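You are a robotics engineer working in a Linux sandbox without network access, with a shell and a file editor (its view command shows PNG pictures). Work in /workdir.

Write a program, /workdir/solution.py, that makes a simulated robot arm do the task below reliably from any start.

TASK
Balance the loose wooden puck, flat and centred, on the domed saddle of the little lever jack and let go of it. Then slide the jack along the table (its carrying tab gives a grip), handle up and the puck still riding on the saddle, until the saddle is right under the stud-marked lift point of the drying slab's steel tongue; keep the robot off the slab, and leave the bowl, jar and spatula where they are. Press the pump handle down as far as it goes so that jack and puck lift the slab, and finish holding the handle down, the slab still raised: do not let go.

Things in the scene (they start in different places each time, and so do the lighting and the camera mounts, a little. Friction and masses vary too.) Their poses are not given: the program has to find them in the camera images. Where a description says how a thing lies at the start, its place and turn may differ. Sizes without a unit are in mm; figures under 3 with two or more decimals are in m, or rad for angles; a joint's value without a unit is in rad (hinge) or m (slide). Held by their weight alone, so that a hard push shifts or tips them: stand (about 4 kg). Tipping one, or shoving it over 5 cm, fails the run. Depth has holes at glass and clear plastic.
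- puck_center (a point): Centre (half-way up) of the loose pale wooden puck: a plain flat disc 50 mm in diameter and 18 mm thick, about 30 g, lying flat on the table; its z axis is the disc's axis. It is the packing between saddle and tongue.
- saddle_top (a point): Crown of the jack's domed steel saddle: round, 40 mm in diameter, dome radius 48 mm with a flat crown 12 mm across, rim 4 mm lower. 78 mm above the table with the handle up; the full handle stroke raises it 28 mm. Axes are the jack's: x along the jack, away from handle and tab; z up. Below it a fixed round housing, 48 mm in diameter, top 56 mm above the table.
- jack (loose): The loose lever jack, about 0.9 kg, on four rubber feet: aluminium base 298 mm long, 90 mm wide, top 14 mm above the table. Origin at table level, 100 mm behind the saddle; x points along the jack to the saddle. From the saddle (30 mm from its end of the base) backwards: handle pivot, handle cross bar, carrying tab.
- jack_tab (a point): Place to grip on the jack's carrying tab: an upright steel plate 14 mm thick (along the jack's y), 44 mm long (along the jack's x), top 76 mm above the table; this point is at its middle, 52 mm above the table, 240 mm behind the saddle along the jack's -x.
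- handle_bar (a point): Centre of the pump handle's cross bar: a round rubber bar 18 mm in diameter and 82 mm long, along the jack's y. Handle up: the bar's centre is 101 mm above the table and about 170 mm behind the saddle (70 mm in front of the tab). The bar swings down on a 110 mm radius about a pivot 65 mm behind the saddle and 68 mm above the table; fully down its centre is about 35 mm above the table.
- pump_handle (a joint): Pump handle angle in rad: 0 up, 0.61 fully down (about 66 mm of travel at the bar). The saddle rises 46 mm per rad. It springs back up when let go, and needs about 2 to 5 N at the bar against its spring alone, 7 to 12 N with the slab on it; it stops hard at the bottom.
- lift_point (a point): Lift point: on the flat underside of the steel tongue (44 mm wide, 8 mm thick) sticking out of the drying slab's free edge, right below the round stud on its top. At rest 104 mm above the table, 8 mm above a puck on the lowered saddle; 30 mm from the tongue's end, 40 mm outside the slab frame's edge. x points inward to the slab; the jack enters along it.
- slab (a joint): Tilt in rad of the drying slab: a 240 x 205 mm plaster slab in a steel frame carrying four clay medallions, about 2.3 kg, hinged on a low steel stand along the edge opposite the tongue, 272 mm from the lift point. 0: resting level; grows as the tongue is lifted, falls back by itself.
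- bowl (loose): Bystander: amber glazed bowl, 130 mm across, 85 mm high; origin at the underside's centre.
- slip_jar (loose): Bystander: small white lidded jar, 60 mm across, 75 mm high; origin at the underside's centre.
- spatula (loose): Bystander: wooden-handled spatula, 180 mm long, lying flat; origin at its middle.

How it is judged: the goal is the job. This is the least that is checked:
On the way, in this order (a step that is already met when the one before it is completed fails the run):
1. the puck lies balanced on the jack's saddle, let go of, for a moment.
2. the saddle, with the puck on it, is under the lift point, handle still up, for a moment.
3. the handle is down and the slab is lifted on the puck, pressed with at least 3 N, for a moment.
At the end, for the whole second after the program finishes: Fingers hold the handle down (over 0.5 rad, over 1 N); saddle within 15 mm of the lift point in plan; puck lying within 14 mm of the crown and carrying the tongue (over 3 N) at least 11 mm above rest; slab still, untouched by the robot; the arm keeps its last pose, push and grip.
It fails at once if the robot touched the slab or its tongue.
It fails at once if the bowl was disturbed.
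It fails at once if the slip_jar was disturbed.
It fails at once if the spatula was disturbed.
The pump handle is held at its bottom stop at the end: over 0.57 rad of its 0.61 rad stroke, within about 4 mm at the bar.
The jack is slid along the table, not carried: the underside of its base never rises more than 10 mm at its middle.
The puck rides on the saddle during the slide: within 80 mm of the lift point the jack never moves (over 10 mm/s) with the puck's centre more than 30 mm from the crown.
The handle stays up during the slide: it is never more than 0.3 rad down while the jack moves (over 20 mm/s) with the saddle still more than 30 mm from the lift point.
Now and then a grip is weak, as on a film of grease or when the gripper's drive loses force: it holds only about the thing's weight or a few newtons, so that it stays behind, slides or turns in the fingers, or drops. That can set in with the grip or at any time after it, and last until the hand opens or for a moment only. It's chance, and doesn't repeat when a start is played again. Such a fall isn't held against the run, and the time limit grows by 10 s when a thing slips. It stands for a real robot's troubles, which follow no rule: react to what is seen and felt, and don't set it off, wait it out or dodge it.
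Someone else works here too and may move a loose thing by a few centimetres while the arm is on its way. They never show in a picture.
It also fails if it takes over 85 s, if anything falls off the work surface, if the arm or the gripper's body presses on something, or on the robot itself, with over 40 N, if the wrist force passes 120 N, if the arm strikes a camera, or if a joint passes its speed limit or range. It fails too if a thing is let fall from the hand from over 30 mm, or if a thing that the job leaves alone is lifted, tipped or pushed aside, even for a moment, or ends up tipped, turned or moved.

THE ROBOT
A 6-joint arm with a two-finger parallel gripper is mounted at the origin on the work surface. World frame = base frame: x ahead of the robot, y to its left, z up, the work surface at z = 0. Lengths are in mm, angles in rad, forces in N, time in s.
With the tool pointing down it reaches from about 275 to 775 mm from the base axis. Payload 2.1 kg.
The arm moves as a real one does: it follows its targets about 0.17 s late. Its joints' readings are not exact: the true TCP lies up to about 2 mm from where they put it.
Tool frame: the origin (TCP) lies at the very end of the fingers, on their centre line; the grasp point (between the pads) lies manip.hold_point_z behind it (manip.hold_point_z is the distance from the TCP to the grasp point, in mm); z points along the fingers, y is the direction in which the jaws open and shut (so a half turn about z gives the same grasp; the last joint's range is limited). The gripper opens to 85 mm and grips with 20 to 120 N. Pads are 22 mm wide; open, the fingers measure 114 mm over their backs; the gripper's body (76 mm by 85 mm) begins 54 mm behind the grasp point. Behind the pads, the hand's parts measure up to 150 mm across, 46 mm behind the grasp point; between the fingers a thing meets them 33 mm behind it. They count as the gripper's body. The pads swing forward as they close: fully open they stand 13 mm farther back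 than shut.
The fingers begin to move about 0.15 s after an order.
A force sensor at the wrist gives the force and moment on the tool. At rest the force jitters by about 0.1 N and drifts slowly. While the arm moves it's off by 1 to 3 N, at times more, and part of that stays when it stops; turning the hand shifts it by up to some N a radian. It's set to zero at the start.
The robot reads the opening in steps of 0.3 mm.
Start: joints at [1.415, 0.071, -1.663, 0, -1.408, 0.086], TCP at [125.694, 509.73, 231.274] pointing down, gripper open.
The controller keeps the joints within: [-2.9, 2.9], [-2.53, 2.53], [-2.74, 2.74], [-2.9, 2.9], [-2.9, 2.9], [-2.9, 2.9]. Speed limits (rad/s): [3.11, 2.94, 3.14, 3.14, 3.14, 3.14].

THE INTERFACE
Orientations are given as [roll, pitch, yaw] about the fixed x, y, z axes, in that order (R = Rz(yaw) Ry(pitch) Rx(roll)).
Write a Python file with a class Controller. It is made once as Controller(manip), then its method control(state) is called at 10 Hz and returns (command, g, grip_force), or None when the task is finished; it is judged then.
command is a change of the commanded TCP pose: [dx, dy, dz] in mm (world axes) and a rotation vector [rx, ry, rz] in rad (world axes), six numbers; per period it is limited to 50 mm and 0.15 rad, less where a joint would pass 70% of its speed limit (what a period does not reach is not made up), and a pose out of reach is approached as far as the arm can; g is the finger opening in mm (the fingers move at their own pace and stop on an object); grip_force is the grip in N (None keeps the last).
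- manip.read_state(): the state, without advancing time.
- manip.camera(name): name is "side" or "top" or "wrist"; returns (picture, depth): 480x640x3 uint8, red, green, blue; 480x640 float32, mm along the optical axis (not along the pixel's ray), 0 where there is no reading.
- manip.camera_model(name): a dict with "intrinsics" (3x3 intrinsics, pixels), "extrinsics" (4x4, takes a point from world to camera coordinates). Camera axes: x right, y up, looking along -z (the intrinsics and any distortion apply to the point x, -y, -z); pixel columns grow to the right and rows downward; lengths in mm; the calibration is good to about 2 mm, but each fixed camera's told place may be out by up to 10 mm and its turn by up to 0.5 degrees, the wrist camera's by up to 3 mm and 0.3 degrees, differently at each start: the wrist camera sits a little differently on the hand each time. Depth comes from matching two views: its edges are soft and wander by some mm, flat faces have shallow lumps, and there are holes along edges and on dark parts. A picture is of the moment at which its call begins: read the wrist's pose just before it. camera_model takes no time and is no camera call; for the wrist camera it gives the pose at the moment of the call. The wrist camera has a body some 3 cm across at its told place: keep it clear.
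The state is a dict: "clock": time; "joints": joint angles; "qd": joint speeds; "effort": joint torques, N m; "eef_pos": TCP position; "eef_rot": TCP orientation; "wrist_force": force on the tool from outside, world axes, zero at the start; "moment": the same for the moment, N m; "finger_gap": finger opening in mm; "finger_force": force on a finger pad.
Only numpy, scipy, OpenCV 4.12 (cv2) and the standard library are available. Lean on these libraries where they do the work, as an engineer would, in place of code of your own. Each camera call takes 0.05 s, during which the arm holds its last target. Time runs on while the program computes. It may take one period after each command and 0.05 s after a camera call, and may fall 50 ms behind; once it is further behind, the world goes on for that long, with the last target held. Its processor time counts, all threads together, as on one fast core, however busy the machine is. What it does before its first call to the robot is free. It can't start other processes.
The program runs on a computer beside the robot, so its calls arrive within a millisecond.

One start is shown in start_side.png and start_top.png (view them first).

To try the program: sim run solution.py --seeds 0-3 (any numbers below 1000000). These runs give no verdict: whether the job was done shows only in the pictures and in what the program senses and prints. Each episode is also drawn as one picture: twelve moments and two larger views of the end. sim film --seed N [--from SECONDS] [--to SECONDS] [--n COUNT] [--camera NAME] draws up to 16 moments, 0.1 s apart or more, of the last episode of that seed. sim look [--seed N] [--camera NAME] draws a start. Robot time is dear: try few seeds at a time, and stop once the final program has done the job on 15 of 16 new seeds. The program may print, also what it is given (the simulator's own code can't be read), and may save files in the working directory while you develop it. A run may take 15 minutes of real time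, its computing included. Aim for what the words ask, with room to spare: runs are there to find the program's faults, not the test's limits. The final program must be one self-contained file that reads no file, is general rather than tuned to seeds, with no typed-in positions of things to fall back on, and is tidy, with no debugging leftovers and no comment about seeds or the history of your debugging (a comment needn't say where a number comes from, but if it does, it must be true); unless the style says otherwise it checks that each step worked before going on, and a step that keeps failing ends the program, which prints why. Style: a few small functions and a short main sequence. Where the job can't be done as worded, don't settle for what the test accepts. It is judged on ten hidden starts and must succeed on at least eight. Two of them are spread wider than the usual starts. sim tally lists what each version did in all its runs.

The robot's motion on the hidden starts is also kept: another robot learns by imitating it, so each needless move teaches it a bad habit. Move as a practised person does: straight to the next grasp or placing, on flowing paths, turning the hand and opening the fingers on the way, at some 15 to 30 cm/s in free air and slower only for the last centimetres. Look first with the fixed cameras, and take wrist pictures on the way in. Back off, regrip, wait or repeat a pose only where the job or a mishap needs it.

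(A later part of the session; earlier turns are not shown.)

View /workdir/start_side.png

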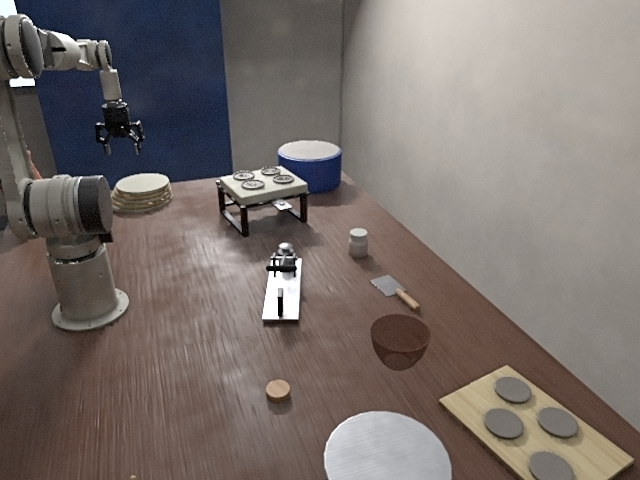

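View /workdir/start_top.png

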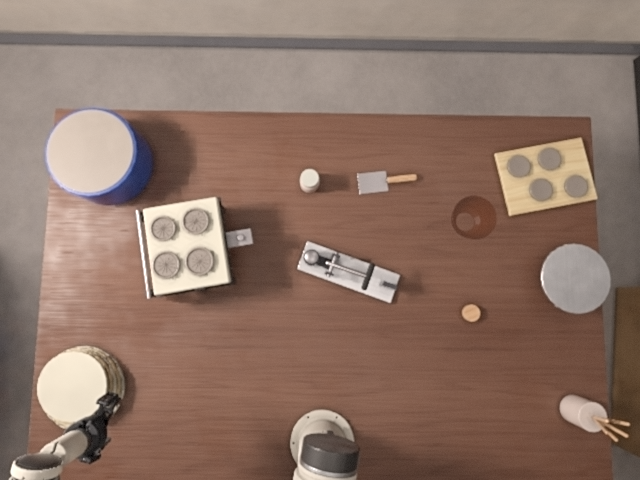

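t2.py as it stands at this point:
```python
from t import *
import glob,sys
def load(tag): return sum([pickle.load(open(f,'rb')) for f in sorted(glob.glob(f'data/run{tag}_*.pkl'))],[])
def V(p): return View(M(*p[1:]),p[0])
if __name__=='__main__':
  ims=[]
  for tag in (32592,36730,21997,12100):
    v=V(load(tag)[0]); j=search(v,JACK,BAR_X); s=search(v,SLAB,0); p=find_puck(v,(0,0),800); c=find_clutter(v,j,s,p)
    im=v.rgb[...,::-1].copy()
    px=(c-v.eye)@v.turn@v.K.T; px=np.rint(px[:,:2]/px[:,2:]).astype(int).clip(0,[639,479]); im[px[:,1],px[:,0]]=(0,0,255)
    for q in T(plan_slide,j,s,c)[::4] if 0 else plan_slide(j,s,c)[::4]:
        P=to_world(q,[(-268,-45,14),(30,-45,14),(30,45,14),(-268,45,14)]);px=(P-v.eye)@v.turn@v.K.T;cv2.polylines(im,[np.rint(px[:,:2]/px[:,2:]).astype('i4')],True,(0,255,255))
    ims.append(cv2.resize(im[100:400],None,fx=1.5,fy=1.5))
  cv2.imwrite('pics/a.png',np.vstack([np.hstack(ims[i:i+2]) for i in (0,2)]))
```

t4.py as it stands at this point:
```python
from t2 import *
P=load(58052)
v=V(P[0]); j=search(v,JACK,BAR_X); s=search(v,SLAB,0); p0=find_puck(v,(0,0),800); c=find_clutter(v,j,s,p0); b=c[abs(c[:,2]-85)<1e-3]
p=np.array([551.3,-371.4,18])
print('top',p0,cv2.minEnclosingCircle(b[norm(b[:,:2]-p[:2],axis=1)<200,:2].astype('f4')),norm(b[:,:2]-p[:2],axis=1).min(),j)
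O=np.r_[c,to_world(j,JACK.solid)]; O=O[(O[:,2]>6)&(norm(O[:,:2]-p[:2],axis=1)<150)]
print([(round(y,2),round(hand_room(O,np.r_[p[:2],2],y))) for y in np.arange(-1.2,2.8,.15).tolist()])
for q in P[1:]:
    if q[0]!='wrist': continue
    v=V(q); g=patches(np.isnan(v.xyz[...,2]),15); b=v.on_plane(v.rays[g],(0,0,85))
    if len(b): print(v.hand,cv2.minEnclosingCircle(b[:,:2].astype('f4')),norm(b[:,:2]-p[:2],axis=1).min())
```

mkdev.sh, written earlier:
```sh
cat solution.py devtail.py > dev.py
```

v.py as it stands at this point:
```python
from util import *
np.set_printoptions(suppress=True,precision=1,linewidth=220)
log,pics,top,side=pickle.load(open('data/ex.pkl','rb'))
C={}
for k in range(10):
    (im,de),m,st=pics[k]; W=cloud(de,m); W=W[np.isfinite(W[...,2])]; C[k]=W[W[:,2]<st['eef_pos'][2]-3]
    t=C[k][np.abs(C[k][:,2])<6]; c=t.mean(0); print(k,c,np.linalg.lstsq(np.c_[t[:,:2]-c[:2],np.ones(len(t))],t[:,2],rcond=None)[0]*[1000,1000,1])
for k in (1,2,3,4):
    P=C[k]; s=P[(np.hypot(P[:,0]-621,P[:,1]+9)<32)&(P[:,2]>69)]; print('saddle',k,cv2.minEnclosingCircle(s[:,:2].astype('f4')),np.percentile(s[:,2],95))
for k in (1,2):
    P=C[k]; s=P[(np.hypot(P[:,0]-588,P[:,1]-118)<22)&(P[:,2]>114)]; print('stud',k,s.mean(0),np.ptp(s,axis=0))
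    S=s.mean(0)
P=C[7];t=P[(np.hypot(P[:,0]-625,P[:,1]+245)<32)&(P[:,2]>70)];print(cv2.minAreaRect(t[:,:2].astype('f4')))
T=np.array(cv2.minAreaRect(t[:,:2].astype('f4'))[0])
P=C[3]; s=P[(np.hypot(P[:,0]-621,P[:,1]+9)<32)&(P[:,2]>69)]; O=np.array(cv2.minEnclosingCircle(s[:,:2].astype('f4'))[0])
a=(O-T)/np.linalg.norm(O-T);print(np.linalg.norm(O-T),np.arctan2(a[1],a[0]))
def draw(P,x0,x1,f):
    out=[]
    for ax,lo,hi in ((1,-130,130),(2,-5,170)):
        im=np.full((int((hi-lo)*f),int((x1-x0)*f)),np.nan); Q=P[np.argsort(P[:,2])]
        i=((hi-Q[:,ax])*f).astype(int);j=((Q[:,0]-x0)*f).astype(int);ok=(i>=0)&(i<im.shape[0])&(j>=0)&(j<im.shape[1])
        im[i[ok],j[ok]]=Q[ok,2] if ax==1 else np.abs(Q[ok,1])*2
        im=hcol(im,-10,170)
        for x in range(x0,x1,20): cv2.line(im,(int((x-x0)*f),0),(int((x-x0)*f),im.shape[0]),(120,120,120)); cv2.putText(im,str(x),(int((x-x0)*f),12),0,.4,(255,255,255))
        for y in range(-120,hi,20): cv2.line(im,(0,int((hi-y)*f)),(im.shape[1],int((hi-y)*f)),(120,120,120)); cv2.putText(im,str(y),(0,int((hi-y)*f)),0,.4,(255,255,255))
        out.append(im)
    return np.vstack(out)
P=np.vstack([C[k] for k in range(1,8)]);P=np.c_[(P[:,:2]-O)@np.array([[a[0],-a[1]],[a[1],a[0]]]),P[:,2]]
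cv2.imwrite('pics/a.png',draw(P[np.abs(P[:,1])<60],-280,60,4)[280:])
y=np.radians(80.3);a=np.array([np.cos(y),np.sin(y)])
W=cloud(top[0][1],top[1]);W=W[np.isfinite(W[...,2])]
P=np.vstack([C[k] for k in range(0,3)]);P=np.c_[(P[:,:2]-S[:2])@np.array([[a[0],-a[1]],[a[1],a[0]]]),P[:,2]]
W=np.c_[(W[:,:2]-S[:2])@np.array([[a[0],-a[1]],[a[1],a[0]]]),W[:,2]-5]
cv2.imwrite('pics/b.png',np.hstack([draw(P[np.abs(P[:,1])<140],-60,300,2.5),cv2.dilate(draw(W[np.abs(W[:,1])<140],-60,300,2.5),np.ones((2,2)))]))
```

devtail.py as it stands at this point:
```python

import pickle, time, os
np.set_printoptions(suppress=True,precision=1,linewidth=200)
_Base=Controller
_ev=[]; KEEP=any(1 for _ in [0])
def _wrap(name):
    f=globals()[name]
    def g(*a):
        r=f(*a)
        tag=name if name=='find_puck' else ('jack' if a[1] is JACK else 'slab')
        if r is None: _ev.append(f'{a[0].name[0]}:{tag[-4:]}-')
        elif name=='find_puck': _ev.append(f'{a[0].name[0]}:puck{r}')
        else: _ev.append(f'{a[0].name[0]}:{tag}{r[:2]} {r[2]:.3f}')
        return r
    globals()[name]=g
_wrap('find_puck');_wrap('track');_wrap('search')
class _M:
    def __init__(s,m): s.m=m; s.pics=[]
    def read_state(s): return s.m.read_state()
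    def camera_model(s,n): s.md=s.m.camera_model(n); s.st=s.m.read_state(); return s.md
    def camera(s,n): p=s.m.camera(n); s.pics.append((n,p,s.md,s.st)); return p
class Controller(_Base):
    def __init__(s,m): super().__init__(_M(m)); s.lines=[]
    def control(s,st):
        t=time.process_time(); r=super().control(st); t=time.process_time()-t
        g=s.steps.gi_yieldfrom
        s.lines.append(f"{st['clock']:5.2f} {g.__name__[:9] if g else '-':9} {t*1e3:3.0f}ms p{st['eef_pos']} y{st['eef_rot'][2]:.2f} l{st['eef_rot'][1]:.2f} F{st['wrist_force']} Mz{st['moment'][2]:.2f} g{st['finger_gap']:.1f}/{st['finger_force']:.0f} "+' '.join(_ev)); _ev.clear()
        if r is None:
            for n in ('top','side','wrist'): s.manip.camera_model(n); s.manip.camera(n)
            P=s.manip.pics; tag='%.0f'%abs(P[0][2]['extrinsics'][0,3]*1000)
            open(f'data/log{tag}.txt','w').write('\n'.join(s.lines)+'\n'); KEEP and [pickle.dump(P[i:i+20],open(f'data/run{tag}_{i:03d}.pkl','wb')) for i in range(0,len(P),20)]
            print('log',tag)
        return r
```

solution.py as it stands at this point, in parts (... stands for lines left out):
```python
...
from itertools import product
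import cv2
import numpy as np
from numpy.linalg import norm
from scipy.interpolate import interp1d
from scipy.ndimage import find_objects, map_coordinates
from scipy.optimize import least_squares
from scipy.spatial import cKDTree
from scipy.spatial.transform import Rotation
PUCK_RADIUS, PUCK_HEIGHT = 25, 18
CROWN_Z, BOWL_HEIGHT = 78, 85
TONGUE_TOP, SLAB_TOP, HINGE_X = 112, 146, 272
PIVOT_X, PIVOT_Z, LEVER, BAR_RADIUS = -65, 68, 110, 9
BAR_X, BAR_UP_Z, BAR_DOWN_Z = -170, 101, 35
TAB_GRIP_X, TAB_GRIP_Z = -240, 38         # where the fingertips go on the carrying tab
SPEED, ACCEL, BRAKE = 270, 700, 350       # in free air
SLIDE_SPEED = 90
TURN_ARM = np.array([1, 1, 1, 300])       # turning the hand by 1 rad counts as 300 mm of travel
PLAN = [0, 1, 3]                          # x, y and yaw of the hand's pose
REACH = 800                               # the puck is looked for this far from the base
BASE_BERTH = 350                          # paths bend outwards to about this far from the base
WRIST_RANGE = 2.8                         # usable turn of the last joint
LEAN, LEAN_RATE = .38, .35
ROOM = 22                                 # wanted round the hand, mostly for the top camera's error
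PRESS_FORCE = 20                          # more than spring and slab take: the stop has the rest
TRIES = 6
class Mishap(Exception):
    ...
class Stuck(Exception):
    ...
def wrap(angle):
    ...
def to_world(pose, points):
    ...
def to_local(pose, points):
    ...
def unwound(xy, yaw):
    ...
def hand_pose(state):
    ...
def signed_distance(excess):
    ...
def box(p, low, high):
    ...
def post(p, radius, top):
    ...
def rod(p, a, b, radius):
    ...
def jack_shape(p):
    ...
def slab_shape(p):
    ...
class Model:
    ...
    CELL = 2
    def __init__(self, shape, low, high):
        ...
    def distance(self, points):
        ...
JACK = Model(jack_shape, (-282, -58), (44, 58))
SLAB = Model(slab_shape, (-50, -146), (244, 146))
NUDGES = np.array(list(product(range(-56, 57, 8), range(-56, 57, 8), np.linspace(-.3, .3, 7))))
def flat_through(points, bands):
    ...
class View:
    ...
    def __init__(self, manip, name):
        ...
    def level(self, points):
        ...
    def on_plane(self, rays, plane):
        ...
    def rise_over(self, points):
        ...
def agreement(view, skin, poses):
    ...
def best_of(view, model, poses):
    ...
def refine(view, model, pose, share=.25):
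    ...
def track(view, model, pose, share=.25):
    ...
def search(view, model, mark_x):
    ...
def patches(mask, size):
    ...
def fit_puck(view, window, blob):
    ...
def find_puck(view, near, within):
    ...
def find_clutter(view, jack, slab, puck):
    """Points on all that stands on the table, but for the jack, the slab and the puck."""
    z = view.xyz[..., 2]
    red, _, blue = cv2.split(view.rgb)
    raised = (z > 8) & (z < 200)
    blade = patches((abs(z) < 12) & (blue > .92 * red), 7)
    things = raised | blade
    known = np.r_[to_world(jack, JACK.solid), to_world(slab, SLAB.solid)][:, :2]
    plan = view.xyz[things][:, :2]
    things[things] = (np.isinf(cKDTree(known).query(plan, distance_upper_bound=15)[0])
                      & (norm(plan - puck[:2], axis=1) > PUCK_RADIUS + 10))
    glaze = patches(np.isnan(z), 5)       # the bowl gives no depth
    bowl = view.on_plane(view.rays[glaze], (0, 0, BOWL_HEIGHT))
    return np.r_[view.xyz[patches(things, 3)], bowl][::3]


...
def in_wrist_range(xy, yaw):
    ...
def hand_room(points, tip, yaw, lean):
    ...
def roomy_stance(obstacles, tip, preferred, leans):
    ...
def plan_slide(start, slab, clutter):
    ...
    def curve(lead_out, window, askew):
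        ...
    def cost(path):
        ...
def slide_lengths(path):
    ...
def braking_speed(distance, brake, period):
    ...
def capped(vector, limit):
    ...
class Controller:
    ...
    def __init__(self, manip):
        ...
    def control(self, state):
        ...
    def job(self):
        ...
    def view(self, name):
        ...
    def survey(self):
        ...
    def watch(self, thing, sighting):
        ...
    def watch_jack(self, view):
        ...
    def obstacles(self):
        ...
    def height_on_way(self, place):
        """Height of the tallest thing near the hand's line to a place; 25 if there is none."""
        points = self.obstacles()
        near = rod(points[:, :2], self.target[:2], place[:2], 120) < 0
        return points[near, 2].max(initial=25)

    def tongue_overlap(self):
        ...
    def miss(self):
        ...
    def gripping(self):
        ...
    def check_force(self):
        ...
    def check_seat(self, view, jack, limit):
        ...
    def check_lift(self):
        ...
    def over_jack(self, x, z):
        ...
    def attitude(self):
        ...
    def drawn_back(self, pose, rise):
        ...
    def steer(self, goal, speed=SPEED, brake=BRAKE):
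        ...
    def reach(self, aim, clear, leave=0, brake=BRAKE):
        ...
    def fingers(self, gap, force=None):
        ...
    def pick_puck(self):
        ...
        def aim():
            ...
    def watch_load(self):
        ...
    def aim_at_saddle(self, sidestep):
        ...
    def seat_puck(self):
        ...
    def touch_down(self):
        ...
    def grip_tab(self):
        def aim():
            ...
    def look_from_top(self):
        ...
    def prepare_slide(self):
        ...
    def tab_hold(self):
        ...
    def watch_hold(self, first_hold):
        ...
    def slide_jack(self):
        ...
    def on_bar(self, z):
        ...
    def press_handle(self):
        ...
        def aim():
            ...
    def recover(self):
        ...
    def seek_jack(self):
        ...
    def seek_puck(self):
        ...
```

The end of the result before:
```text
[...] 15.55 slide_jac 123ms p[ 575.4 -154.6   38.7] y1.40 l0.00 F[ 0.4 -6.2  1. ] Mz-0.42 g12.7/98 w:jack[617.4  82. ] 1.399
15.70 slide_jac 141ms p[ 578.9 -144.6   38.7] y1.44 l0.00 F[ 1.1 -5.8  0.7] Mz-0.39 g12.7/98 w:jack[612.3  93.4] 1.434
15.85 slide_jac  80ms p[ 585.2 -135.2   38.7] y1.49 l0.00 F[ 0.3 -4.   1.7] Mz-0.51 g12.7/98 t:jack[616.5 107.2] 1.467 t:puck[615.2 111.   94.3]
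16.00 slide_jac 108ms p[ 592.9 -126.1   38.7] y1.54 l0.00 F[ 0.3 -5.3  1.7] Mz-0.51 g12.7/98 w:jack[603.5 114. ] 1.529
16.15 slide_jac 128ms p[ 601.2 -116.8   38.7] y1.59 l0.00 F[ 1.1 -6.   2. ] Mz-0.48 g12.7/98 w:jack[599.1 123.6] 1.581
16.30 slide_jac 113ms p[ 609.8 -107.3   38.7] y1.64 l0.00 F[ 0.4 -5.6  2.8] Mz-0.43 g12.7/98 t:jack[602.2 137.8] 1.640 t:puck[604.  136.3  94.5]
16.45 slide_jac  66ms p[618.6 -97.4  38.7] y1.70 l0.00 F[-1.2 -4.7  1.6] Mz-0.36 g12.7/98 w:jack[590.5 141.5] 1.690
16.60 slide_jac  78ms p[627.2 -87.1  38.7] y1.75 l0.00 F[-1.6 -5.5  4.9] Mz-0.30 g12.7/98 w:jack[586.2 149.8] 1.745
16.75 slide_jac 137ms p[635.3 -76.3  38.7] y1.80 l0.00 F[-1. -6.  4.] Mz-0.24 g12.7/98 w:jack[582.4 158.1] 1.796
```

```bash
cd /workdir; python3 - <<'E'
s=open('solution.py').read()
def rep(a,b):
    global s
    assert s.count(a)==1,a
    s=s.replace(a,b)
rep('''    bowl = view.on_plane(view.rays[glaze], (0, 0, BOWL_HEIGHT))
    return np.r_[view.xyz[patches(things, 3)], bowl][::3]''','''    bowl_top = view.on_plane(view.rays[glaze], (0, 0, BOWL_HEIGHT))
    bowl_belly = bowl_top * (1, 1, .55)
    return np.r_[view.xyz[patches(things, 3)], bowl_top, bowl_belly][::3]''')
open('solution.py','w').write(s)
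E
awk 'length>100{print FNR": "length}' solution.py; sh mkdev.sh; sed -i 's/pickle.dump(P\[i:i+20\]/pickle.dump(P[:1]+P[-3:]/; s/range(0,len(P),20)/[0]/' dev.py; rm -f data/run*; sim run dev.py --seeds 2005,1006 | grep -v drawn; cat > t4.py <<'E'
from t2 import *
ims=[]
for f in sorted(glob.glob('data/run*')):
    P=pickle.load(open(f,'rb')); a,b=P[0][1][0],P[1][1][0]
    ims.append(cv2.resize(np.hstack([a[130:330,200:540,::-1],b[130:330,200:540,::-1],cv2.absdiff(a,b)[130:330,200:540].clip(0,63)*4]),None,fx=1.8,fy=1.8))
cv2.imwrite('pics/a.png',np.vstack(ims))
E
python3 t4.py; grep pick_puck data/log10773.txt | tail -n 30 | cut -c1-130;  sim film --seed 2005 --from 4.2 --to 7.2 --n 8 --camera side
```

View /workdir/pics/a.png

```text
seed 2005: ran (23.0 s)
  peaks (forces smoothed over 0.04 s; joint_speed as a share of its limit): {'wrist_N': 20.61, 'joint_speed': 0.33}; upsets: ['puck was moved 27 mm at 3.8 s']
  printed:
    Holding the handle down: tongue up 20 mm, saddle 2 mm from the lift point.
    log 58052
seed 1006: ran (23.85 s)
  peaks (forces smoothed over 0.04 s; joint_speed as a share of its limit): {'wrist_N': 21.98, 'joint_speed': 0.39}; upsets: ['puck was moved 27 mm at 3.8 s']
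  printed:
    Holding the handle down: tongue up 21 mm, saddle 1 mm from the lift point.
    log 10773
2 run
import 4.105076313018799 271 453
 4.65 pick_puck  65ms p[ 537.7 -349.2  172. ] y1.87 l-0.20 F[-0.7  1.5 -2.1] Mz0.01 g68.0/0 w:puck[ 563.6 -345.8   17.9]
 4.80 pick_puck  72ms p[ 537.6 -348.7  191.2] y1.74 l-0.25 F[0.6 0.7 2.1] Mz0.01 g68.0/0 w:puck[ 563.7 -345.6   17.8]
 4.95 pick_puck  69ms p[ 537.1 -347.9  201.9] y1.60 l-0.30 F[ 0.3 -0.6  0.5] Mz0.02 g68.0/0 w:puck[ 564.1 -345.5   17.8]
 5.10 pick_puck  50ms p[ 536.4 -347.4  203.7] y1.47 l-0.35 F[-0.  -0.7  0.5] Mz0.00 g68.0/0 w:puck[ 564.6 -345.2   17.8]
 5.25 pick_puck  71ms p[ 535.8 -346.6  203.7] y1.33 l-0.37 F[-0.8  0.3 -0.1] Mz0.02 g68.0/0 w:puck[ 564.9 -344.9   17.9]
 5.40 pick_puck  64ms p[ 535.8 -345.4  204.7] y1.20 l-0.38 F[-0.8 -0.6  0.3] Mz0.00 g68.0/0 w:puck[ 565.2 -344.9   17.8]
 5.55 pick_puck  44ms p[ 535.7 -344.3  205. ] y1.06 l-0.38 F[-0.7 -0.6  0.5] Mz0.01 g68.0/0 w:puck[ 565.8 -344.8   17.9]
 5.70 pick_puck  68ms p[ 535.6 -343.4  205.1] y0.93 l-0.38 F[ 0.4  0.1 -1.4] Mz0.02 g68.0/0 w:puck[ 566.1 -344.8   17.8]
 5.85 pick_puck 126ms p[ 535.2 -343.   205.1] y0.79 l-0.38 F[-1.6  0.4  0.8] Mz0.02 g68.0/0 w:puck[ 566.5 -345.    17.9]
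 6.00 pick_puck  53ms p[ 535.3 -341.9  205.2] y0.66 l-0.38 F[0.  0.5 0. ] Mz0.00 g68.0/0 w:puck[ 566.7 -344.8   17.9]
 6.15 pick_puck  66ms p[ 535.3 -341.   205.2] y0.52 l-0.38 F[0.2 0.2 0.8] Mz0.01 g68.0/0 w:puck[ 567.  -345.1   17.8]
 6.30 pick_puck  82ms p[ 535.3 -340.1  205.2] y0.39 l-0.38 F[ 0.6 -0.3  0.7] Mz0.01 g68.0/0 w:puck[ 567.4 -345.2   17.8]
 6.45 pick_puck  43ms p[ 535.4 -339.3  205.1] y0.25 l-0.38 F[ 0.1  0.6 -0.1] Mz0.00 g68.0/0 w:puck[ 567.6 -345.6   17.9]
 6.60 pick_puck  53ms p[ 535.5 -338.4  205.1] y0.12 l-0.38 F[-0.3  1.2  0.6] Mz0.01 g68.0/0 w:puck[ 567.9 -345.8   17.9]
 6.75 pick_puck  50ms p[ 535.7 -337.6  205.1] y-0.02 l-0.38 F[-0.8  2.1 -1.5] Mz-0.00 g68.0/0 w:puck[ 567.8 -346.2   17.8]
 6.90 pick_puck  68ms p[ 536.5 -337.2  204.6] y-0.13 l-0.38 F[-1.2  1.5 -0.3] Mz0.01 g68.0/0 w:puck[ 568.  -346.7   17.9]
 7.05 pick_puck 100ms p[ 537.1 -337.1  192.3] y-0.22 l-0.38 F[ 0.   0.7 -0. ] Mz0.00 g68.0/0 w:puck[ 568.  -346.9   17.9]
 7.20 pick_puck  49ms p[ 537.7 -337.4  165.4] y-0.28 l-0.38 F[-0.9  0.1  0.4] Mz0.01 g68.0/0 w:puck[ 568.3 -347.2   17.8]
 7.35 pick_puck  84ms p[ 537.9 -337.6  127.3] y-0.31 l-0.38 F[0.7 1.8 0.2] Mz-0.00 g68.0/0 w:puck[ 567.9 -347.3   17.8]
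 7.50 pick_puck  68ms p[ 537.8 -338.2   88.3] y-0.32 l-0.38 F[-1.1  0.9  0.8] Mz-0.01 g68.0/0 w:puck[ 568.  -347.2   17.9]
 7.65 pick_puck  79ms p[ 539.5 -339.1   56.1] y-0.32 l-0.38 F[-1.6  1.  -0.3] Mz-0.01 g68.0/0 w:puck[ 568.1 -347.3   17.9]
 7.80 pick_puck  73ms p[ 547.2 -341.5   36.5] y-0.32 l-0.38 F[-0.1  1.5 -1.9] Mz-0.01 g68.0/0 w:puck[ 568.3 -347.3   17.9]
 7.95 pick_puck  61ms p[ 555.  -343.9   24. ] y-0.32 l-0.38 F[-0.5  1.5 -0.4] Mz-0.00 g68.0/0 w:puck[ 568.4 -347.1   17.9]
 8.10 pick_puck  80ms p[ 560.5 -345.1   14.8] y-0.32 l-0.38 F[-0.7  1.1 -0.5] Mz-0.01 g68.0/0 w:puck[ 568.4 -347.1   17.9]
 8.25 pick_puck  73ms p[ 564.3 -346.     9.4] y-0.32 l-0.38 F[-0.5  0.9 -0.5] Mz0.00 g68.0/0 w:puck[ 568.4 -347.    17.9]
 8.40 pick_puck  47ms p[ 566.5 -346.5    5.4] y-0.32 l-0.38 F[-0.3  0.9 -0.2] Mz0.00 g68.0/0 w:puck[ 568.4 -347.    17.9]
 8.55 pick_puck  89ms p[ 568.  -346.9    4.4] y-0.32 l-0.38 F[-0.4  0.5  0.2] Mz-0.01 g68.0/0 w:puck[ 568.4 -346.9   17.9]
 8.70 pick_puck   0ms p[ 568.4 -346.9    4.4] y-0.32 l-0.38 F[-0.5  0.7 -0.4] Mz-0.01 g68.0/0 
 8.80 pick_puck   0ms p[ 568.4 -346.9    4.4] y-0.32 l-0.38 F[-0.6  0.8 -0.1] Mz0.00 g62.3/0 
 8.90 pick_puck   0ms p[ 568.7 -347.1    4.7] y-0.32 l-0.38 F[ 0.8 -0.5  6.2] Mz-0.03 g48.2/42 
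picture: /workdir/pics/part_1_2005.png
```

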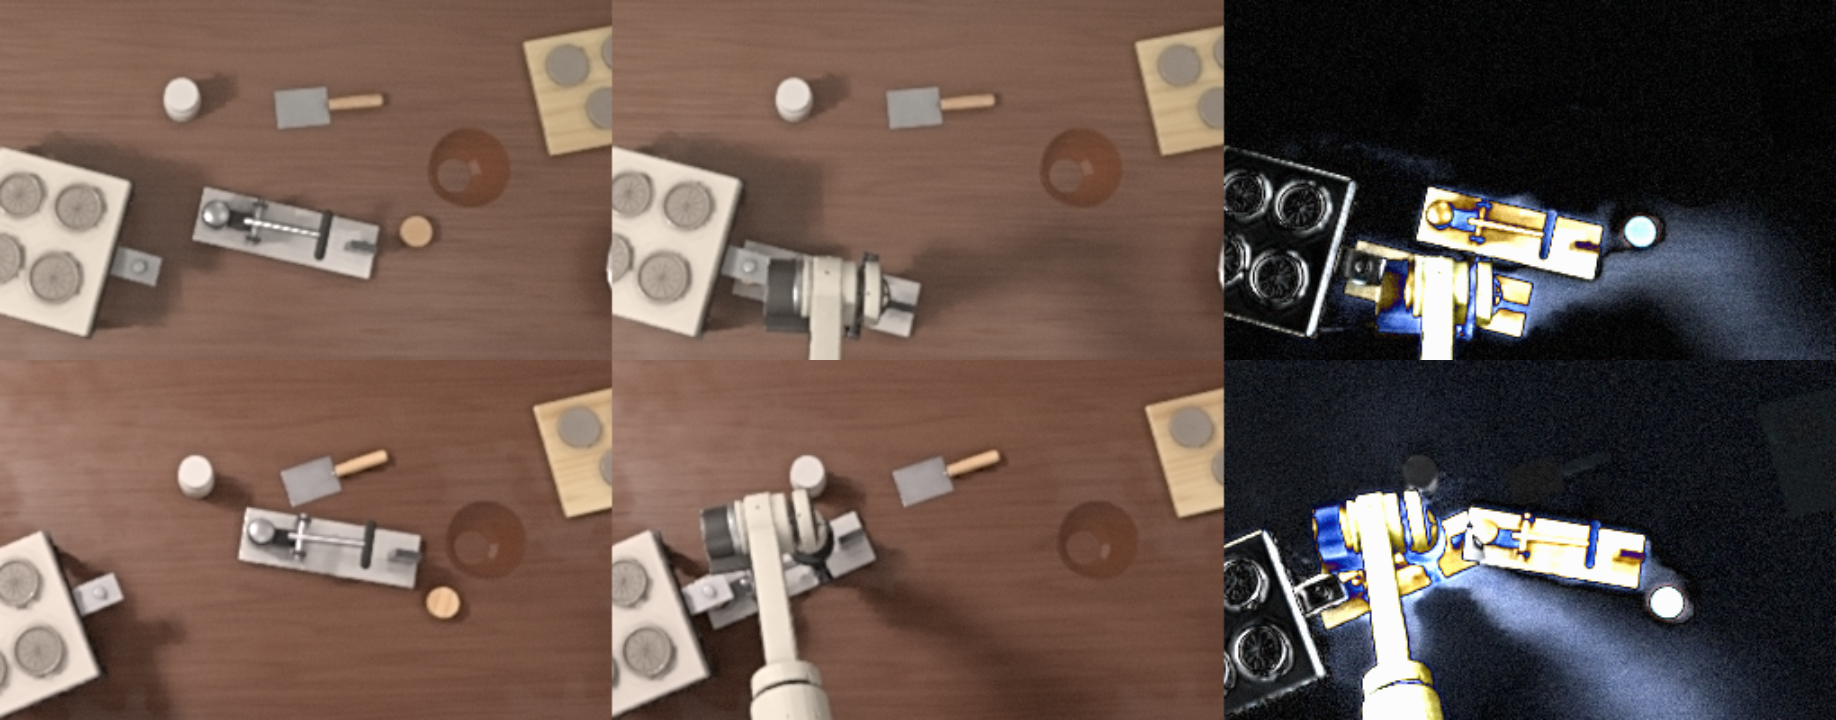

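```bash
cd /workdir; python3 - <<'E'
s=open('solution.py').read()
def rep(a,b):
    global s
    assert s.count(a)==1,a
    s=s.replace(a,b)
rep('''        """Height of the tallest thing near the hand's line to a place; 25 if there is none."""
        points = self.obstacles()
        near = rod(points[:, :2], self.target[:2], place[:2], 120) < 0
''','''        """Height of the tallest thing near the hand's last 300 mm to a place; at least 25."""
        points, end = self.obstacles(), place[:2]
        near = rod(points[:, :2], end + capped(self.target[:2] - end, 300), end, 120) < 0
''')
open('solution.py','w').write(s)
E
sed -n '/---- moving/,$p' solution.py; sim run solution.py --seeds 3000-3007 | grep -v drawn
```

```text
    # ---- moving

    def over_jack(self, x, z):
        """The hand's pose above a point on the jack's axis, its camera towards the saddle."""
        xy = to_world(self.jack, (x, 0))
        yaw = unwound(xy, self.jack[2])
        if not in_wrist_range(xy, yaw):
            raise Stuck("the wrist cannot turn far enough to line up with the jack")
        return np.r_[xy, z, yaw]

    def attitude(self):
        return Rotation.from_euler("xyz", (np.pi, -self.lean, self.target[3]))

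    def drawn_back(self, pose, rise):
        """A hand pose drawn back along the fingers until it is `rise` higher."""
        xy = to_world(pose[PLAN], (-rise * np.tan(self.lean_goal), 0))
        return np.r_[xy, pose[2] + rise, pose[3]]

    def steer(self, goal, speed=SPEED, brake=BRAKE):
        """One period's command towards a hand pose; height and plan each have their own pace."""
        before = self.attitude()
        error = (goal - self.target) * TURN_ARM
        for axes in (PLAN, [2]):
            pace = min(speed, braking_speed(norm(error[axes]), brake, self.period))
            wanted = capped(error[axes] / self.period, pace)
            self.velocity[axes] += capped(wanted - self.velocity[axes], ACCEL * self.period)
        step = self.velocity * self.period / TURN_ARM
        self.target = self.target + step
        self.lean += capped(self.lean_goal - self.lean, LEAN_RATE * self.period)
        turn = (self.attitude() * before.inv()).as_rotvec()
        return np.r_[step[:3], turn], self.gap, self.force

    def reach(self, aim, clear, leave=0, brake=BRAKE):
        """Rise to `leave`, cross at `clear` or higher and come down on aim(), which may move."""
        lifted = self.drawn_back(self.target, max(clear, leave + 10) - self.target[2])
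        while self.target[2] < leave:
            aim()
            yield self.steer(lifted)
        for _ in range(70):
            goal = aim()
            self.check_force()
            landed = norm(self.state["qd"]) < .02 and self.state["wrist_force"][2] > 5
            slack = 5 if landed else 1.5
            if norm(goal[:3] - self.state["eef_pos"]) < slack and norm(self.velocity) < 15:
                return
            away = norm(((goal - self.target) * TURN_ARM)[PLAN])
            away += TURN_ARM[3] * abs(self.lean_goal - self.lean)
            funnel = goal[2] + 3 * max(away - 2, 0)
            height = min(funnel, clear + away / 4, max(clear, self.target[2]))
            middle = (goal[:2] + self.target[:2]) / 2
            round_base = 2 * middle * max(min(BASE_BERTH, norm(goal[:2])) / norm(middle) - 1, 0)
            yield self.steer(np.r_[goal[:2] + round_base, height, goal[3]], brake=brake)
        raise Mishap("the hand did not arrive")

    def fingers(self, gap, force=None):
        """Hold still until the fingers have opened to `gap` or closed on something."""
        self.gap, self.force = gap, force or self.force
        hold, last = hand_pose(self.state), self.state["finger_gap"]
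        for tick in range(15):
            yield self.steer(hold)
            now = self.state["finger_gap"]
            if abs(now - gap) < 2 or tick > 2 and abs(now - last) < .4:
                return
            last = now

    # ---- the puck

    def pick_puck(self):
        if self.in_hand is not None:
            return
        yaw, leans, seen = self.target[3], (0, LEAN), False

        def aim():
            nonlocal yaw, leans, seen
            away = norm(self.puck[:2] - self.target[:2])
            if away < 250:
                seen |= self.watch("puck", find_puck(self.view("wrist"), self.puck, 250))
            tip = np.r_[self.puck[:2], max(self.puck[2] - PUCK_HEIGHT, 0) + 2]
            yaw, self.lean_goal, room = roomy_stance(self.obstacles(), tip, yaw, leans)
            if self.lean_goal:
                leans, tip[2] = (LEAN,), tip[2] + 2       # a leaning pad's corner dips
            if away < 50 and room < -5:
                raise Stuck("there is no room for the hand round the puck")
            above = np.clip(self.target[2] - tip[2], 0, 80)
            if not seen and away < 20 and above < 30:
                raise Mishap("the puck is not under the hand")
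            return np.r_[self.drawn_back(np.r_[tip, yaw], above)[:2], tip[2], yaw]

        self.gap = 68
        beside = norm(self.puck[:2] - self.target[:2]) > 12
        yield from self.reach(aim, clear=max(self.height_on_way(self.puck) + 20, 130),
                              leave=self.height_on_way(self.target) if beside else 0)
        yield from self.fingers(35, 40)
        if not self.gripping():
            raise Mishap("the fingers missed the puck")
        self.in_hand = to_local(self.target[PLAN], self.puck) - (0, 0, self.target[2])

    def watch_load(self):
        """Take a wrist picture and note how the carried puck sits in the fingers."""
        if not self.gripping():
            raise Mishap("the puck slipped from the fingers")
        view = self.view("wrist")
        puck = find_puck(view, view.hand, 20)
        if puck is not None and puck[2] > view.hand[2]:
            self.in_hand = to_local(view.hand[PLAN], puck) - (0, 0, view.hand[2])
        return view

    def aim_at_saddle(self, sidestep):
        """Look, and give the hand's pose that has the carried puck just above the crown."""
        view = self.watch_load()
        if norm(to_local(self.jack, view.hand[:2]) - (-100, 0)) < 220:
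            self.watch_jack(view)
        if norm(self.slab[:2] - view.hand[:2]) < 130 and view.hand[2] > 115:
            self.watch("slab", track(view, SLAB, self.slab))
        goal = self.over_jack(0, CROWN_Z)
        goal[3], _, room = roomy_stance(self.obstacles(), goal[:3], goal[3], [self.lean_goal])
        if room < 0 and norm(goal[:2] - view.hand[:2]) < 20:
            raise Stuck("there is no room for the hand over the saddle")
        goal[:3] = to_world(goal[PLAN], (0, 0, CROWN_Z + PUCK_HEIGHT + .5) - self.in_hand)
        if sidestep:
            goal[:2] -= capped(self.slab[:2] - self.jack[:2], max(self.tongue_overlap(), 0))
        return goal

    def seat_puck(self):
        """Where the tongue is in the way the puck comes down beside it and slips in underneath."""
        yield from self.reach(lambda: self.aim_at_saddle(sidestep=True), clear=130,
                              leave=self.height_on_way(self.target), brake=250)
        if self.tongue_overlap() > 0:
            yield from self.reach(lambda: self.aim_at_saddle(sidestep=False),
                                  clear=self.target[2], brake=100)
        yield from self.touch_down()
        yield from self.fingers(62)
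        self.seated, self.in_hand, self.puck = True, None, None

    def touch_down(self):
        """Lower until the saddle is felt, or is seen to push the puck up in a weak grip."""
        rest, level = min(self.state["wrist_force"][2], 3), self.in_hand[2]
        floor = self.target - (0, 0, 6, 0)
        while self.state["wrist_force"][2] < rest + 2 and self.in_hand[2] < level + 1:
            if self.target[2] < floor[2] + .1:
                raise Mishap("the puck did not meet the saddle")
            self.watch_load()
            yield self.steer(floor, speed=6)

    # ---- the jack

    def grip_tab(self):
        def aim():
            view = self.view("wrist")
            if self.watch_jack(view):
                self.check_seat(view, self.jack, 4)
            if self.target[2] > 115:
                self.gap, self.lean_goal = 40, 0
            return self.over_jack(TAB_GRIP_X, TAB_GRIP_Z)

        from_tab = to_local(self.jack, self.target[:3]) - (TAB_GRIP_X, 0, TAB_GRIP_Z)
        if np.all(abs(from_tab) < (35, 10, 10)):      # the fingers are still astride it
            yield from self.reach(aim, clear=TAB_GRIP_Z)
        else:
            yield from self.reach(aim, clear=125, leave=100)
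        yield from self.fingers(0, 100)
        if not self.gripping():
            raise Mishap("the fingers missed the tab")

    def look_from_top(self):
        """Check that the puck rides on the saddle, and compare the top camera with the hand."""
        view = self.view("top")
        seen = track(view, JACK, self.jack + (0 if self.top_error is None else self.top_error))
        if seen is not None:
            self.check_seat(view, seen, 12)
            error = (seen - self.jack) * (1, 1, 0)
            if self.top_error is None:
                self.top_error = error
            elif norm(self.miss()) > 70:  # nearer, the tongue hides the saddle
                self.top_error += (error - self.top_error) / 4
        return view

    def prepare_slide(self):
        view = self.look_from_top()
        if self.top_error is None or not self.watch("slab", track(view, SLAB, self.slab)):
            raise Mishap("the top camera does not show the jack and the slab")
        if self.puck is None:
            self.seated = False
            raise Mishap("the puck was not seen on the saddle")
        return plan_slide(self.jack + self.top_error, self.slab, self.clutter)

    def tab_hold(self):
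        """The hand's pose in the jack's frame."""
        hand = hand_pose(self.state)
        return np.r_[to_local(self.jack, hand[:2]), wrap(hand[3] - self.jack[2])]

    def watch_hold(self, first_hold):
        """Take a wrist picture and give the hold on the tab, provided that it has not slipped."""
        if not self.watch_jack(self.view("wrist")):
            raise Mishap("the jack is not where the hand should have it")
        if np.any(abs(self.tab_hold() - first_hold) > (6, 6, .08)):
            raise Mishap("the tab slipped in the fingers")
        return self.tab_hold()

    def slide_jack(self):
        """Follow the path, watching the lift point from the top and the grip from the wrist."""
        first_hold = hold = self.tab_hold()
        path = self.prepare_slide()
        lengths = slide_lengths(path)
        left, speed = lengths[-1], 0
        for tick in range(1, 70):
            speed = min(speed + 30, SLIDE_SPEED, braking_speed(max(left, 0), 100, self.period))
            left -= speed * self.period
            pose = interp1d(lengths, path, axis=0)(lengths[-1] - max(left, 0)) - self.top_error
            xy = to_world(pose, hold[:2])
            yield self.steer(np.r_[xy, TAB_GRIP_Z, unwound(xy, pose[2] + hold[2])])

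            self.check_force()
            if self.state["finger_force"] < 15 or not self.gripping():
                raise Mishap("the grip on the tab gave way")
            pose = hand_pose(self.state)[PLAN] - (0, 0, hold[2])
            self.jack = np.r_[to_world(pose, -hold[:2]), pose[2]]
            if tick % 3 == 0 and norm(self.miss()) > 70:
                self.look_from_top()
            else:
                hold = hold + .4 * (self.watch_hold(first_hold) - hold)
            if left < .1 and norm(self.velocity) < 12:
                if norm(self.miss()) < 2.5:
                    self.parked = True
                    return (yield from self.fingers(28))
                path[-1, :2] -= .3 * self.miss()
        raise Mishap("the saddle did not reach the lift point")

    def on_bar(self, z):
        """Fingertips at height z on the cross bar, following its swing and its roll under them."""
        slope = np.arcsin((z - BAR_RADIUS - PIVOT_Z) / LEVER)
        return self.over_jack(PIVOT_X - LEVER * np.cos(slope) + BAR_RADIUS * slope, z)

    def press_handle(self):
        """Push the bar down with a finger on each side of the lever; find the stop by feel."""
        def aim():
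            if self.watch_jack(self.view("wrist")) and norm(self.miss()) > 7:
                self.parked = False
                raise Mishap("the jack has left the lift point")
            return self.on_bar(BAR_UP_Z + BAR_RADIUS + 2)

        yield from self.reach(aim, clear=125, leave=85)
        rest, bottom = self.state["wrist_force"][2], BAR_DOWN_Z + BAR_RADIUS
        for _ in range(60):
            lacking = PRESS_FORCE - (self.state["wrist_force"][2] - rest)
            down = self.state["eef_pos"][2] < bottom + 3
            if down and abs(lacking) < 3 and norm(self.velocity) < 3:
                return
            z = max(self.target[2] - .06 * lacking, bottom - 8)
            z = min(z, bottom) if lacking > 0 else z
            x, y, _, yaw = self.on_bar(max(z, self.target[2] - 8))
            yield self.steer(np.r_[x, y, z, yaw], speed=80, brake=150)
        raise Mishap("the handle did not come to its stop")

    # ---- after a mishap

    def recover(self):
        """Stop, and get ready to take the job up again at the step that failed."""
        if self.in_hand is not None and self.gripping():
            lookout = self.over_jack(-90, 130)
            yield from self.reach(lambda: lookout, clear=130, leave=110)
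            if self.gripping():
                return
        self.in_hand = None
        yield from self.fingers(40 if self.seated else 68)
        yield from self.seek_jack() if self.seated else self.seek_puck()

    def seek_jack(self):
        """Raise the hand until its camera shows the jack."""
        above = np.r_[self.target[:2], 200, self.target[3]]
        for _ in range(15):
            if self.watch_jack(self.view("wrist")):
                return
            yield self.steer(above)
        seen = search(self.view("top"), JACK, BAR_X)
        if not self.watch("jack", seen):
            raise Stuck("the jack is nowhere to be seen")

    def seek_puck(self):
        """Try the cameras in turn; if none shows the puck, lift the hand out of their way."""
        here, above = self.target, np.r_[self.target[:2], 260, self.target[3]]
        for tick, name in enumerate(("wrist", "top", "side") * 8):
            if self.watch("puck", find_puck(self.view(name), here, 350)):
                return
            yield self.steer(here if tick < 3 else above)
        raise Stuck("the puck is nowhere to be seen lying flat")
seed 3000: ran (20.55 s)
  peaks (forces smoothed over 0.04 s; joint_speed as a share of its limit): {'wrist_N': 22.1, 'joint_speed': 0.3}; upsets: ['puck was moved 17 mm at 3.6 s']
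  printed:
    Holding the handle down: tongue up 22 mm, saddle 1 mm from the lift point.
seed 3001: ran (20.1 s, 0.15 s of it while the program computed)
  peaks (forces smoothed over 0.04 s; joint_speed as a share of its limit): {'wrist_N': 21.19, 'joint_speed': 0.29}
  printed:
    Holding the handle down: tongue up 22 mm, saddle 1 mm from the lift point.
seed 3002: ran (20.07 s, 0.07 s of it while the program computed)
  peaks (forces smoothed over 0.04 s; joint_speed as a share of its limit): {'wrist_N': 21.79, 'joint_speed': 0.28}
  printed:
    Holding the handle down: tongue up 20 mm, saddle 1 mm from the lift point.
seed 3003: ran (20.56 s, 0.06 s of it while the program computed)
  peaks (forces smoothed over 0.04 s; joint_speed as a share of its limit): {'wrist_N': 22.26, 'joint_speed': 0.29}
  printed:
    Holding the handle down: tongue up 20 mm, saddle 2 mm from the lift point.
seed 3004: ran (22.11 s, 0.21 s of it while the program computed)
  peaks (forces smoothed over 0.04 s; joint_speed as a share of its limit): {'wrist_N': 20.87, 'joint_speed': 0.28}
  printed:
    Holding the handle down: tongue up 20 mm, saddle 2 mm from the lift point.
seed 3005: ran (25.11 s, 0.16 s of it while the program computed)
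  peaks (forces smoothed over 0.04 s; joint_speed as a share of its limit): {'wrist_N': 22.73, 'joint_speed': 0.39}; upsets: ['puck was moved 35 mm at 3.8 s']
  printed:
    Holding the handle down: tongue up 20 mm, saddle 1 mm from the lift point.
seed 3006: ran (22.55 s, 0.1 s of it while the program computed)
  peaks (forces smoothed over 0.04 s; joint_speed as a share of its limit): {'wrist_N': 21.13, 'joint_speed': 0.26}; upsets: ['puck was moved 27 mm at 4.0 s']
  printed:
    Holding the handle down: tongue up 21 mm, saddle 2 mm from the lift point.
seed 3007: ran (19.12 s, 0.07 s of it while the program computed)
  peaks (forces smoothed over 0.04 s; joint_speed as a share of its limit): {'wrist_N': 20.99, 'joint_speed': 0.25}; upsets: ['puck was moved 22 mm at 3.3 s']
  printed:
    Holding the handle down: tongue up 21 mm, saddle 1 mm from the lift point.
8 run
```

```bash
cd /workdir; sim run solution.py --seeds 3008-3015 | grep -v drawn; python3 - <<'E'
import cv2,glob,os,numpy as np
ims=[]
for s in range(3000,3016):
    f=max(glob.glob(f'pics/film_*_{s}.png'),key=os.path.getmtime); im=cv2.imread(f)
    im=np.hstack([cv2.resize(im[675:1125,0:600],(240,180)),im[810:990,730:1090]]); im=cv2.resize(im,None,fx=1.1,fy=1.1); cv2.putText(im,str(s),(5,20),0,.6,(0,255,255),2); ims.append(im)
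ims+=[ims[0]*0]*2
cv2.imwrite('pics/a.png',np.vstack([np.hstack(ims[i:i+3]) for i in range(0,18,3)]))
E
sim tally | tail -30
```

View /workdir/pics/a.png

```text
seed 3008: ran (20.03 s, 0.08 s of it while the program computed)
  peaks (forces smoothed over 0.04 s; joint_speed as a share of its limit): {'wrist_N': 20.5, 'joint_speed': 0.32}; upsets: ['puck was moved 26 mm at 3.8 s']
  printed:
    Holding the handle down: tongue up 20 mm, saddle 1 mm from the lift point.
seed 3009: ran (20.16 s, 0.16 s of it while the program computed)
  peaks (forces smoothed over 0.04 s; joint_speed as a share of its limit): {'wrist_N': 20.36, 'joint_speed': 0.25}; upsets: ['puck was moved 21 mm at 3.0 s']
  printed:
    Holding the handle down: tongue up 20 mm, saddle 2 mm from the lift point.
seed 3010: ran (22.98 s, 0.08 s of it while the program computed)
  peaks (forces smoothed over 0.04 s; joint_speed as a share of its limit): {'wrist_N': 20.93, 'joint_speed': 0.31}; upsets: ['puck was moved 18 mm at 3.5 s']
  printed:
    Holding the handle down: tongue up 20 mm, saddle 1 mm from the lift point.
seed 3011: ran (21.2 s, 0.05 s of it while the program computed)
  peaks (forces smoothed over 0.04 s; joint_speed as a share of its limit): {'wrist_N': 20.58, 'joint_speed': 0.26}; upsets: ['puck was moved 27 mm at 3.6 s']
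  printed:
    Holding the handle down: tongue up 21 mm, saddle 1 mm from the lift point.
seed 3012: ran (21.57 s, 0.07 s of it while the program computed)
  peaks (forces smoothed over 0.04 s; joint_speed as a share of its limit): {'wrist_N': 23.1, 'joint_speed': 0.29}
  printed:
    Holding the handle down: tongue up 22 mm, saddle 1 mm from the lift point.
seed 3013: ran (19.52 s, 0.07 s of it while the program computed)
  peaks (forces smoothed over 0.04 s; joint_speed as a share of its limit): {'wrist_N': 22.05, 'joint_speed': 0.28}
  printed:
    Holding the handle down: tongue up 21 mm, saddle 1 mm from the lift point.
seed 3014: ran (19.05 s)
  peaks (forces smoothed over 0.04 s; joint_speed as a share of its limit): {'wrist_N': 20.58, 'joint_speed': 0.29}; upsets: ['puck was moved 22 mm at 3.0 s']
  printed:
    Holding the handle down: tongue up 19 mm, saddle 2 mm from the lift point.
seed 3015: ran (21.27 s, 0.07 s of it while the program computed)
  peaks (forces smoothed over 0.04 s; joint_speed as a share of its limit): {'wrist_N': 21.79, 'joint_speed': 0.31}; upsets: ['puck was moved 17 mm at 3.4 s']
  printed:
    Holding the handle down: tongue up 21 mm, saddle 1 mm from the lift point.
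8 run
versions 1-16: 43 runs
version 17, fault.py: 1 runs, on seeds 41; peak wrist force 20 N, highest fall 27 mm, largest shift of a thing to be left alone 0 mm
version 18, dev.py: 4 runs, on seeds 11,13,28,33; peak wrist force 22 N, highest fall 1 mm, largest shift of a thing to be left alone 0 mm
version 19, solution.py: 8 runs, on seeds 1000-1007; peak wrist force 22 N, highest fall 0 mm, largest shift of a thing to be left alone 0 mm
version 20, dev.py: 3 runs, on seeds 1004-1006; peak wrist force 23 N, highest fall 0 mm, largest shift of a thing to be left alone 0 mm
version 21, fault.py: 1 runs, on seeds 1004; peak wrist force 22 N, highest fall 0 mm, largest shift of a thing to be left alone 0 mm
version 22, fault.py: 1 runs, on seeds 1004; peak wrist force 22 N, highest fall 0 mm, largest shift of a thing to be left alone 0 mm
version 23, fault.py: 1 runs, on seeds 1006; peak wrist force 23 N, highest fall 0 mm, largest shift of a thing to be left alone 0 mm
version 24, solution.py: 8 runs, on seeds 2000-2007; peak wrist force 22 N, highest fall 0 mm, largest shift of a thing to be left alone 0 mm
version 25, dev.py: 1 runs, on seeds 2005; peak wrist force 1 N, highest fall 0 mm, largest shift of a thing to be left alone 0 mm
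version 26, dev.py: 4 runs, on seeds 21,1004,1006,2005; peak wrist force 23 N, highest fall 0 mm, largest shift of a thing to be left alone 0 mm
version 27, dev.py: 2 runs, on seeds 1006,2005; peak wrist force 22 N, highest fall 0 mm, largest shift of a thing to be left alone 0 mm
version 28, solution.py as it stands: 16 runs, on seeds 3000-3015; peak wrist force 23 N, highest fall 0 mm, largest shift of a thing to be left alone 0 mm
```

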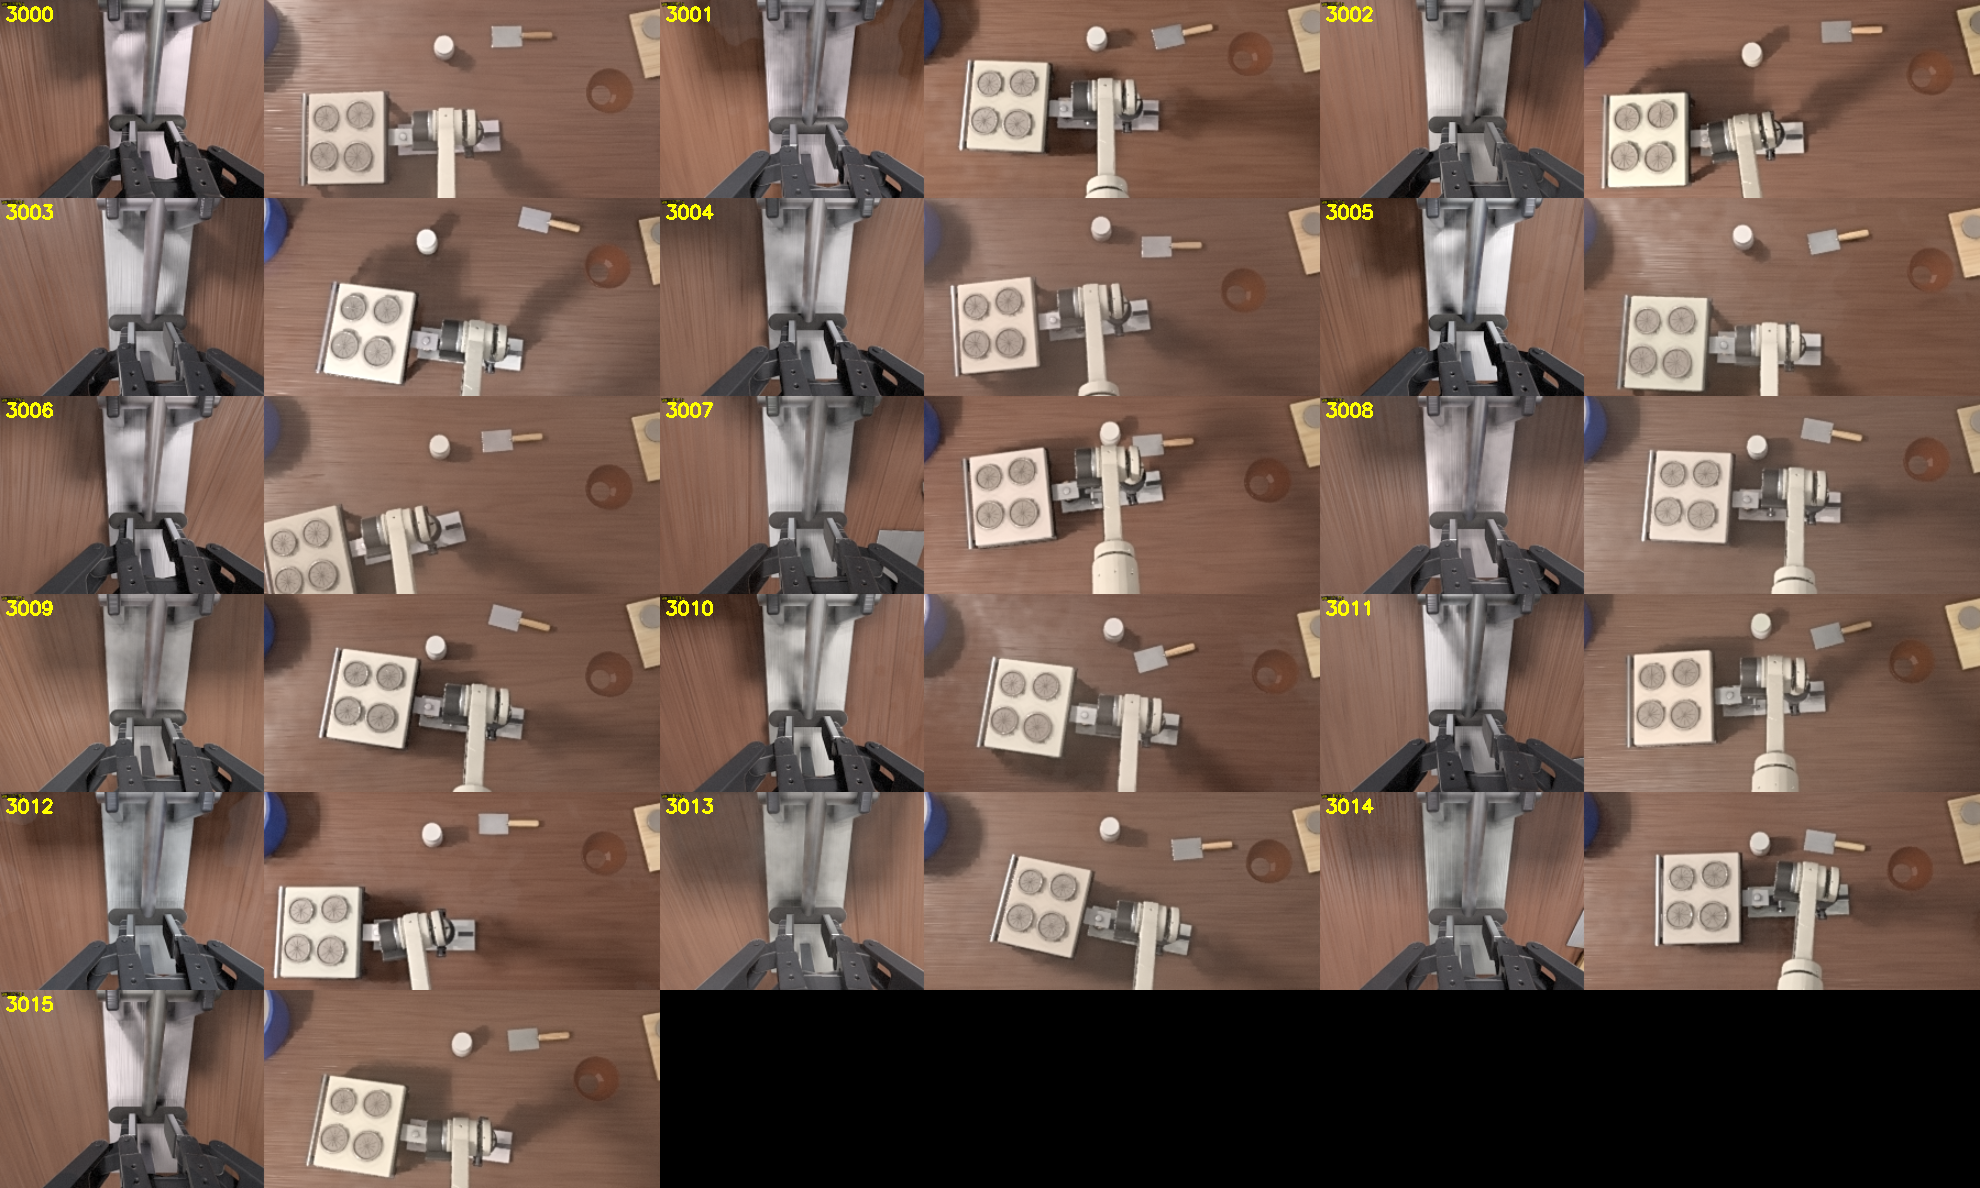

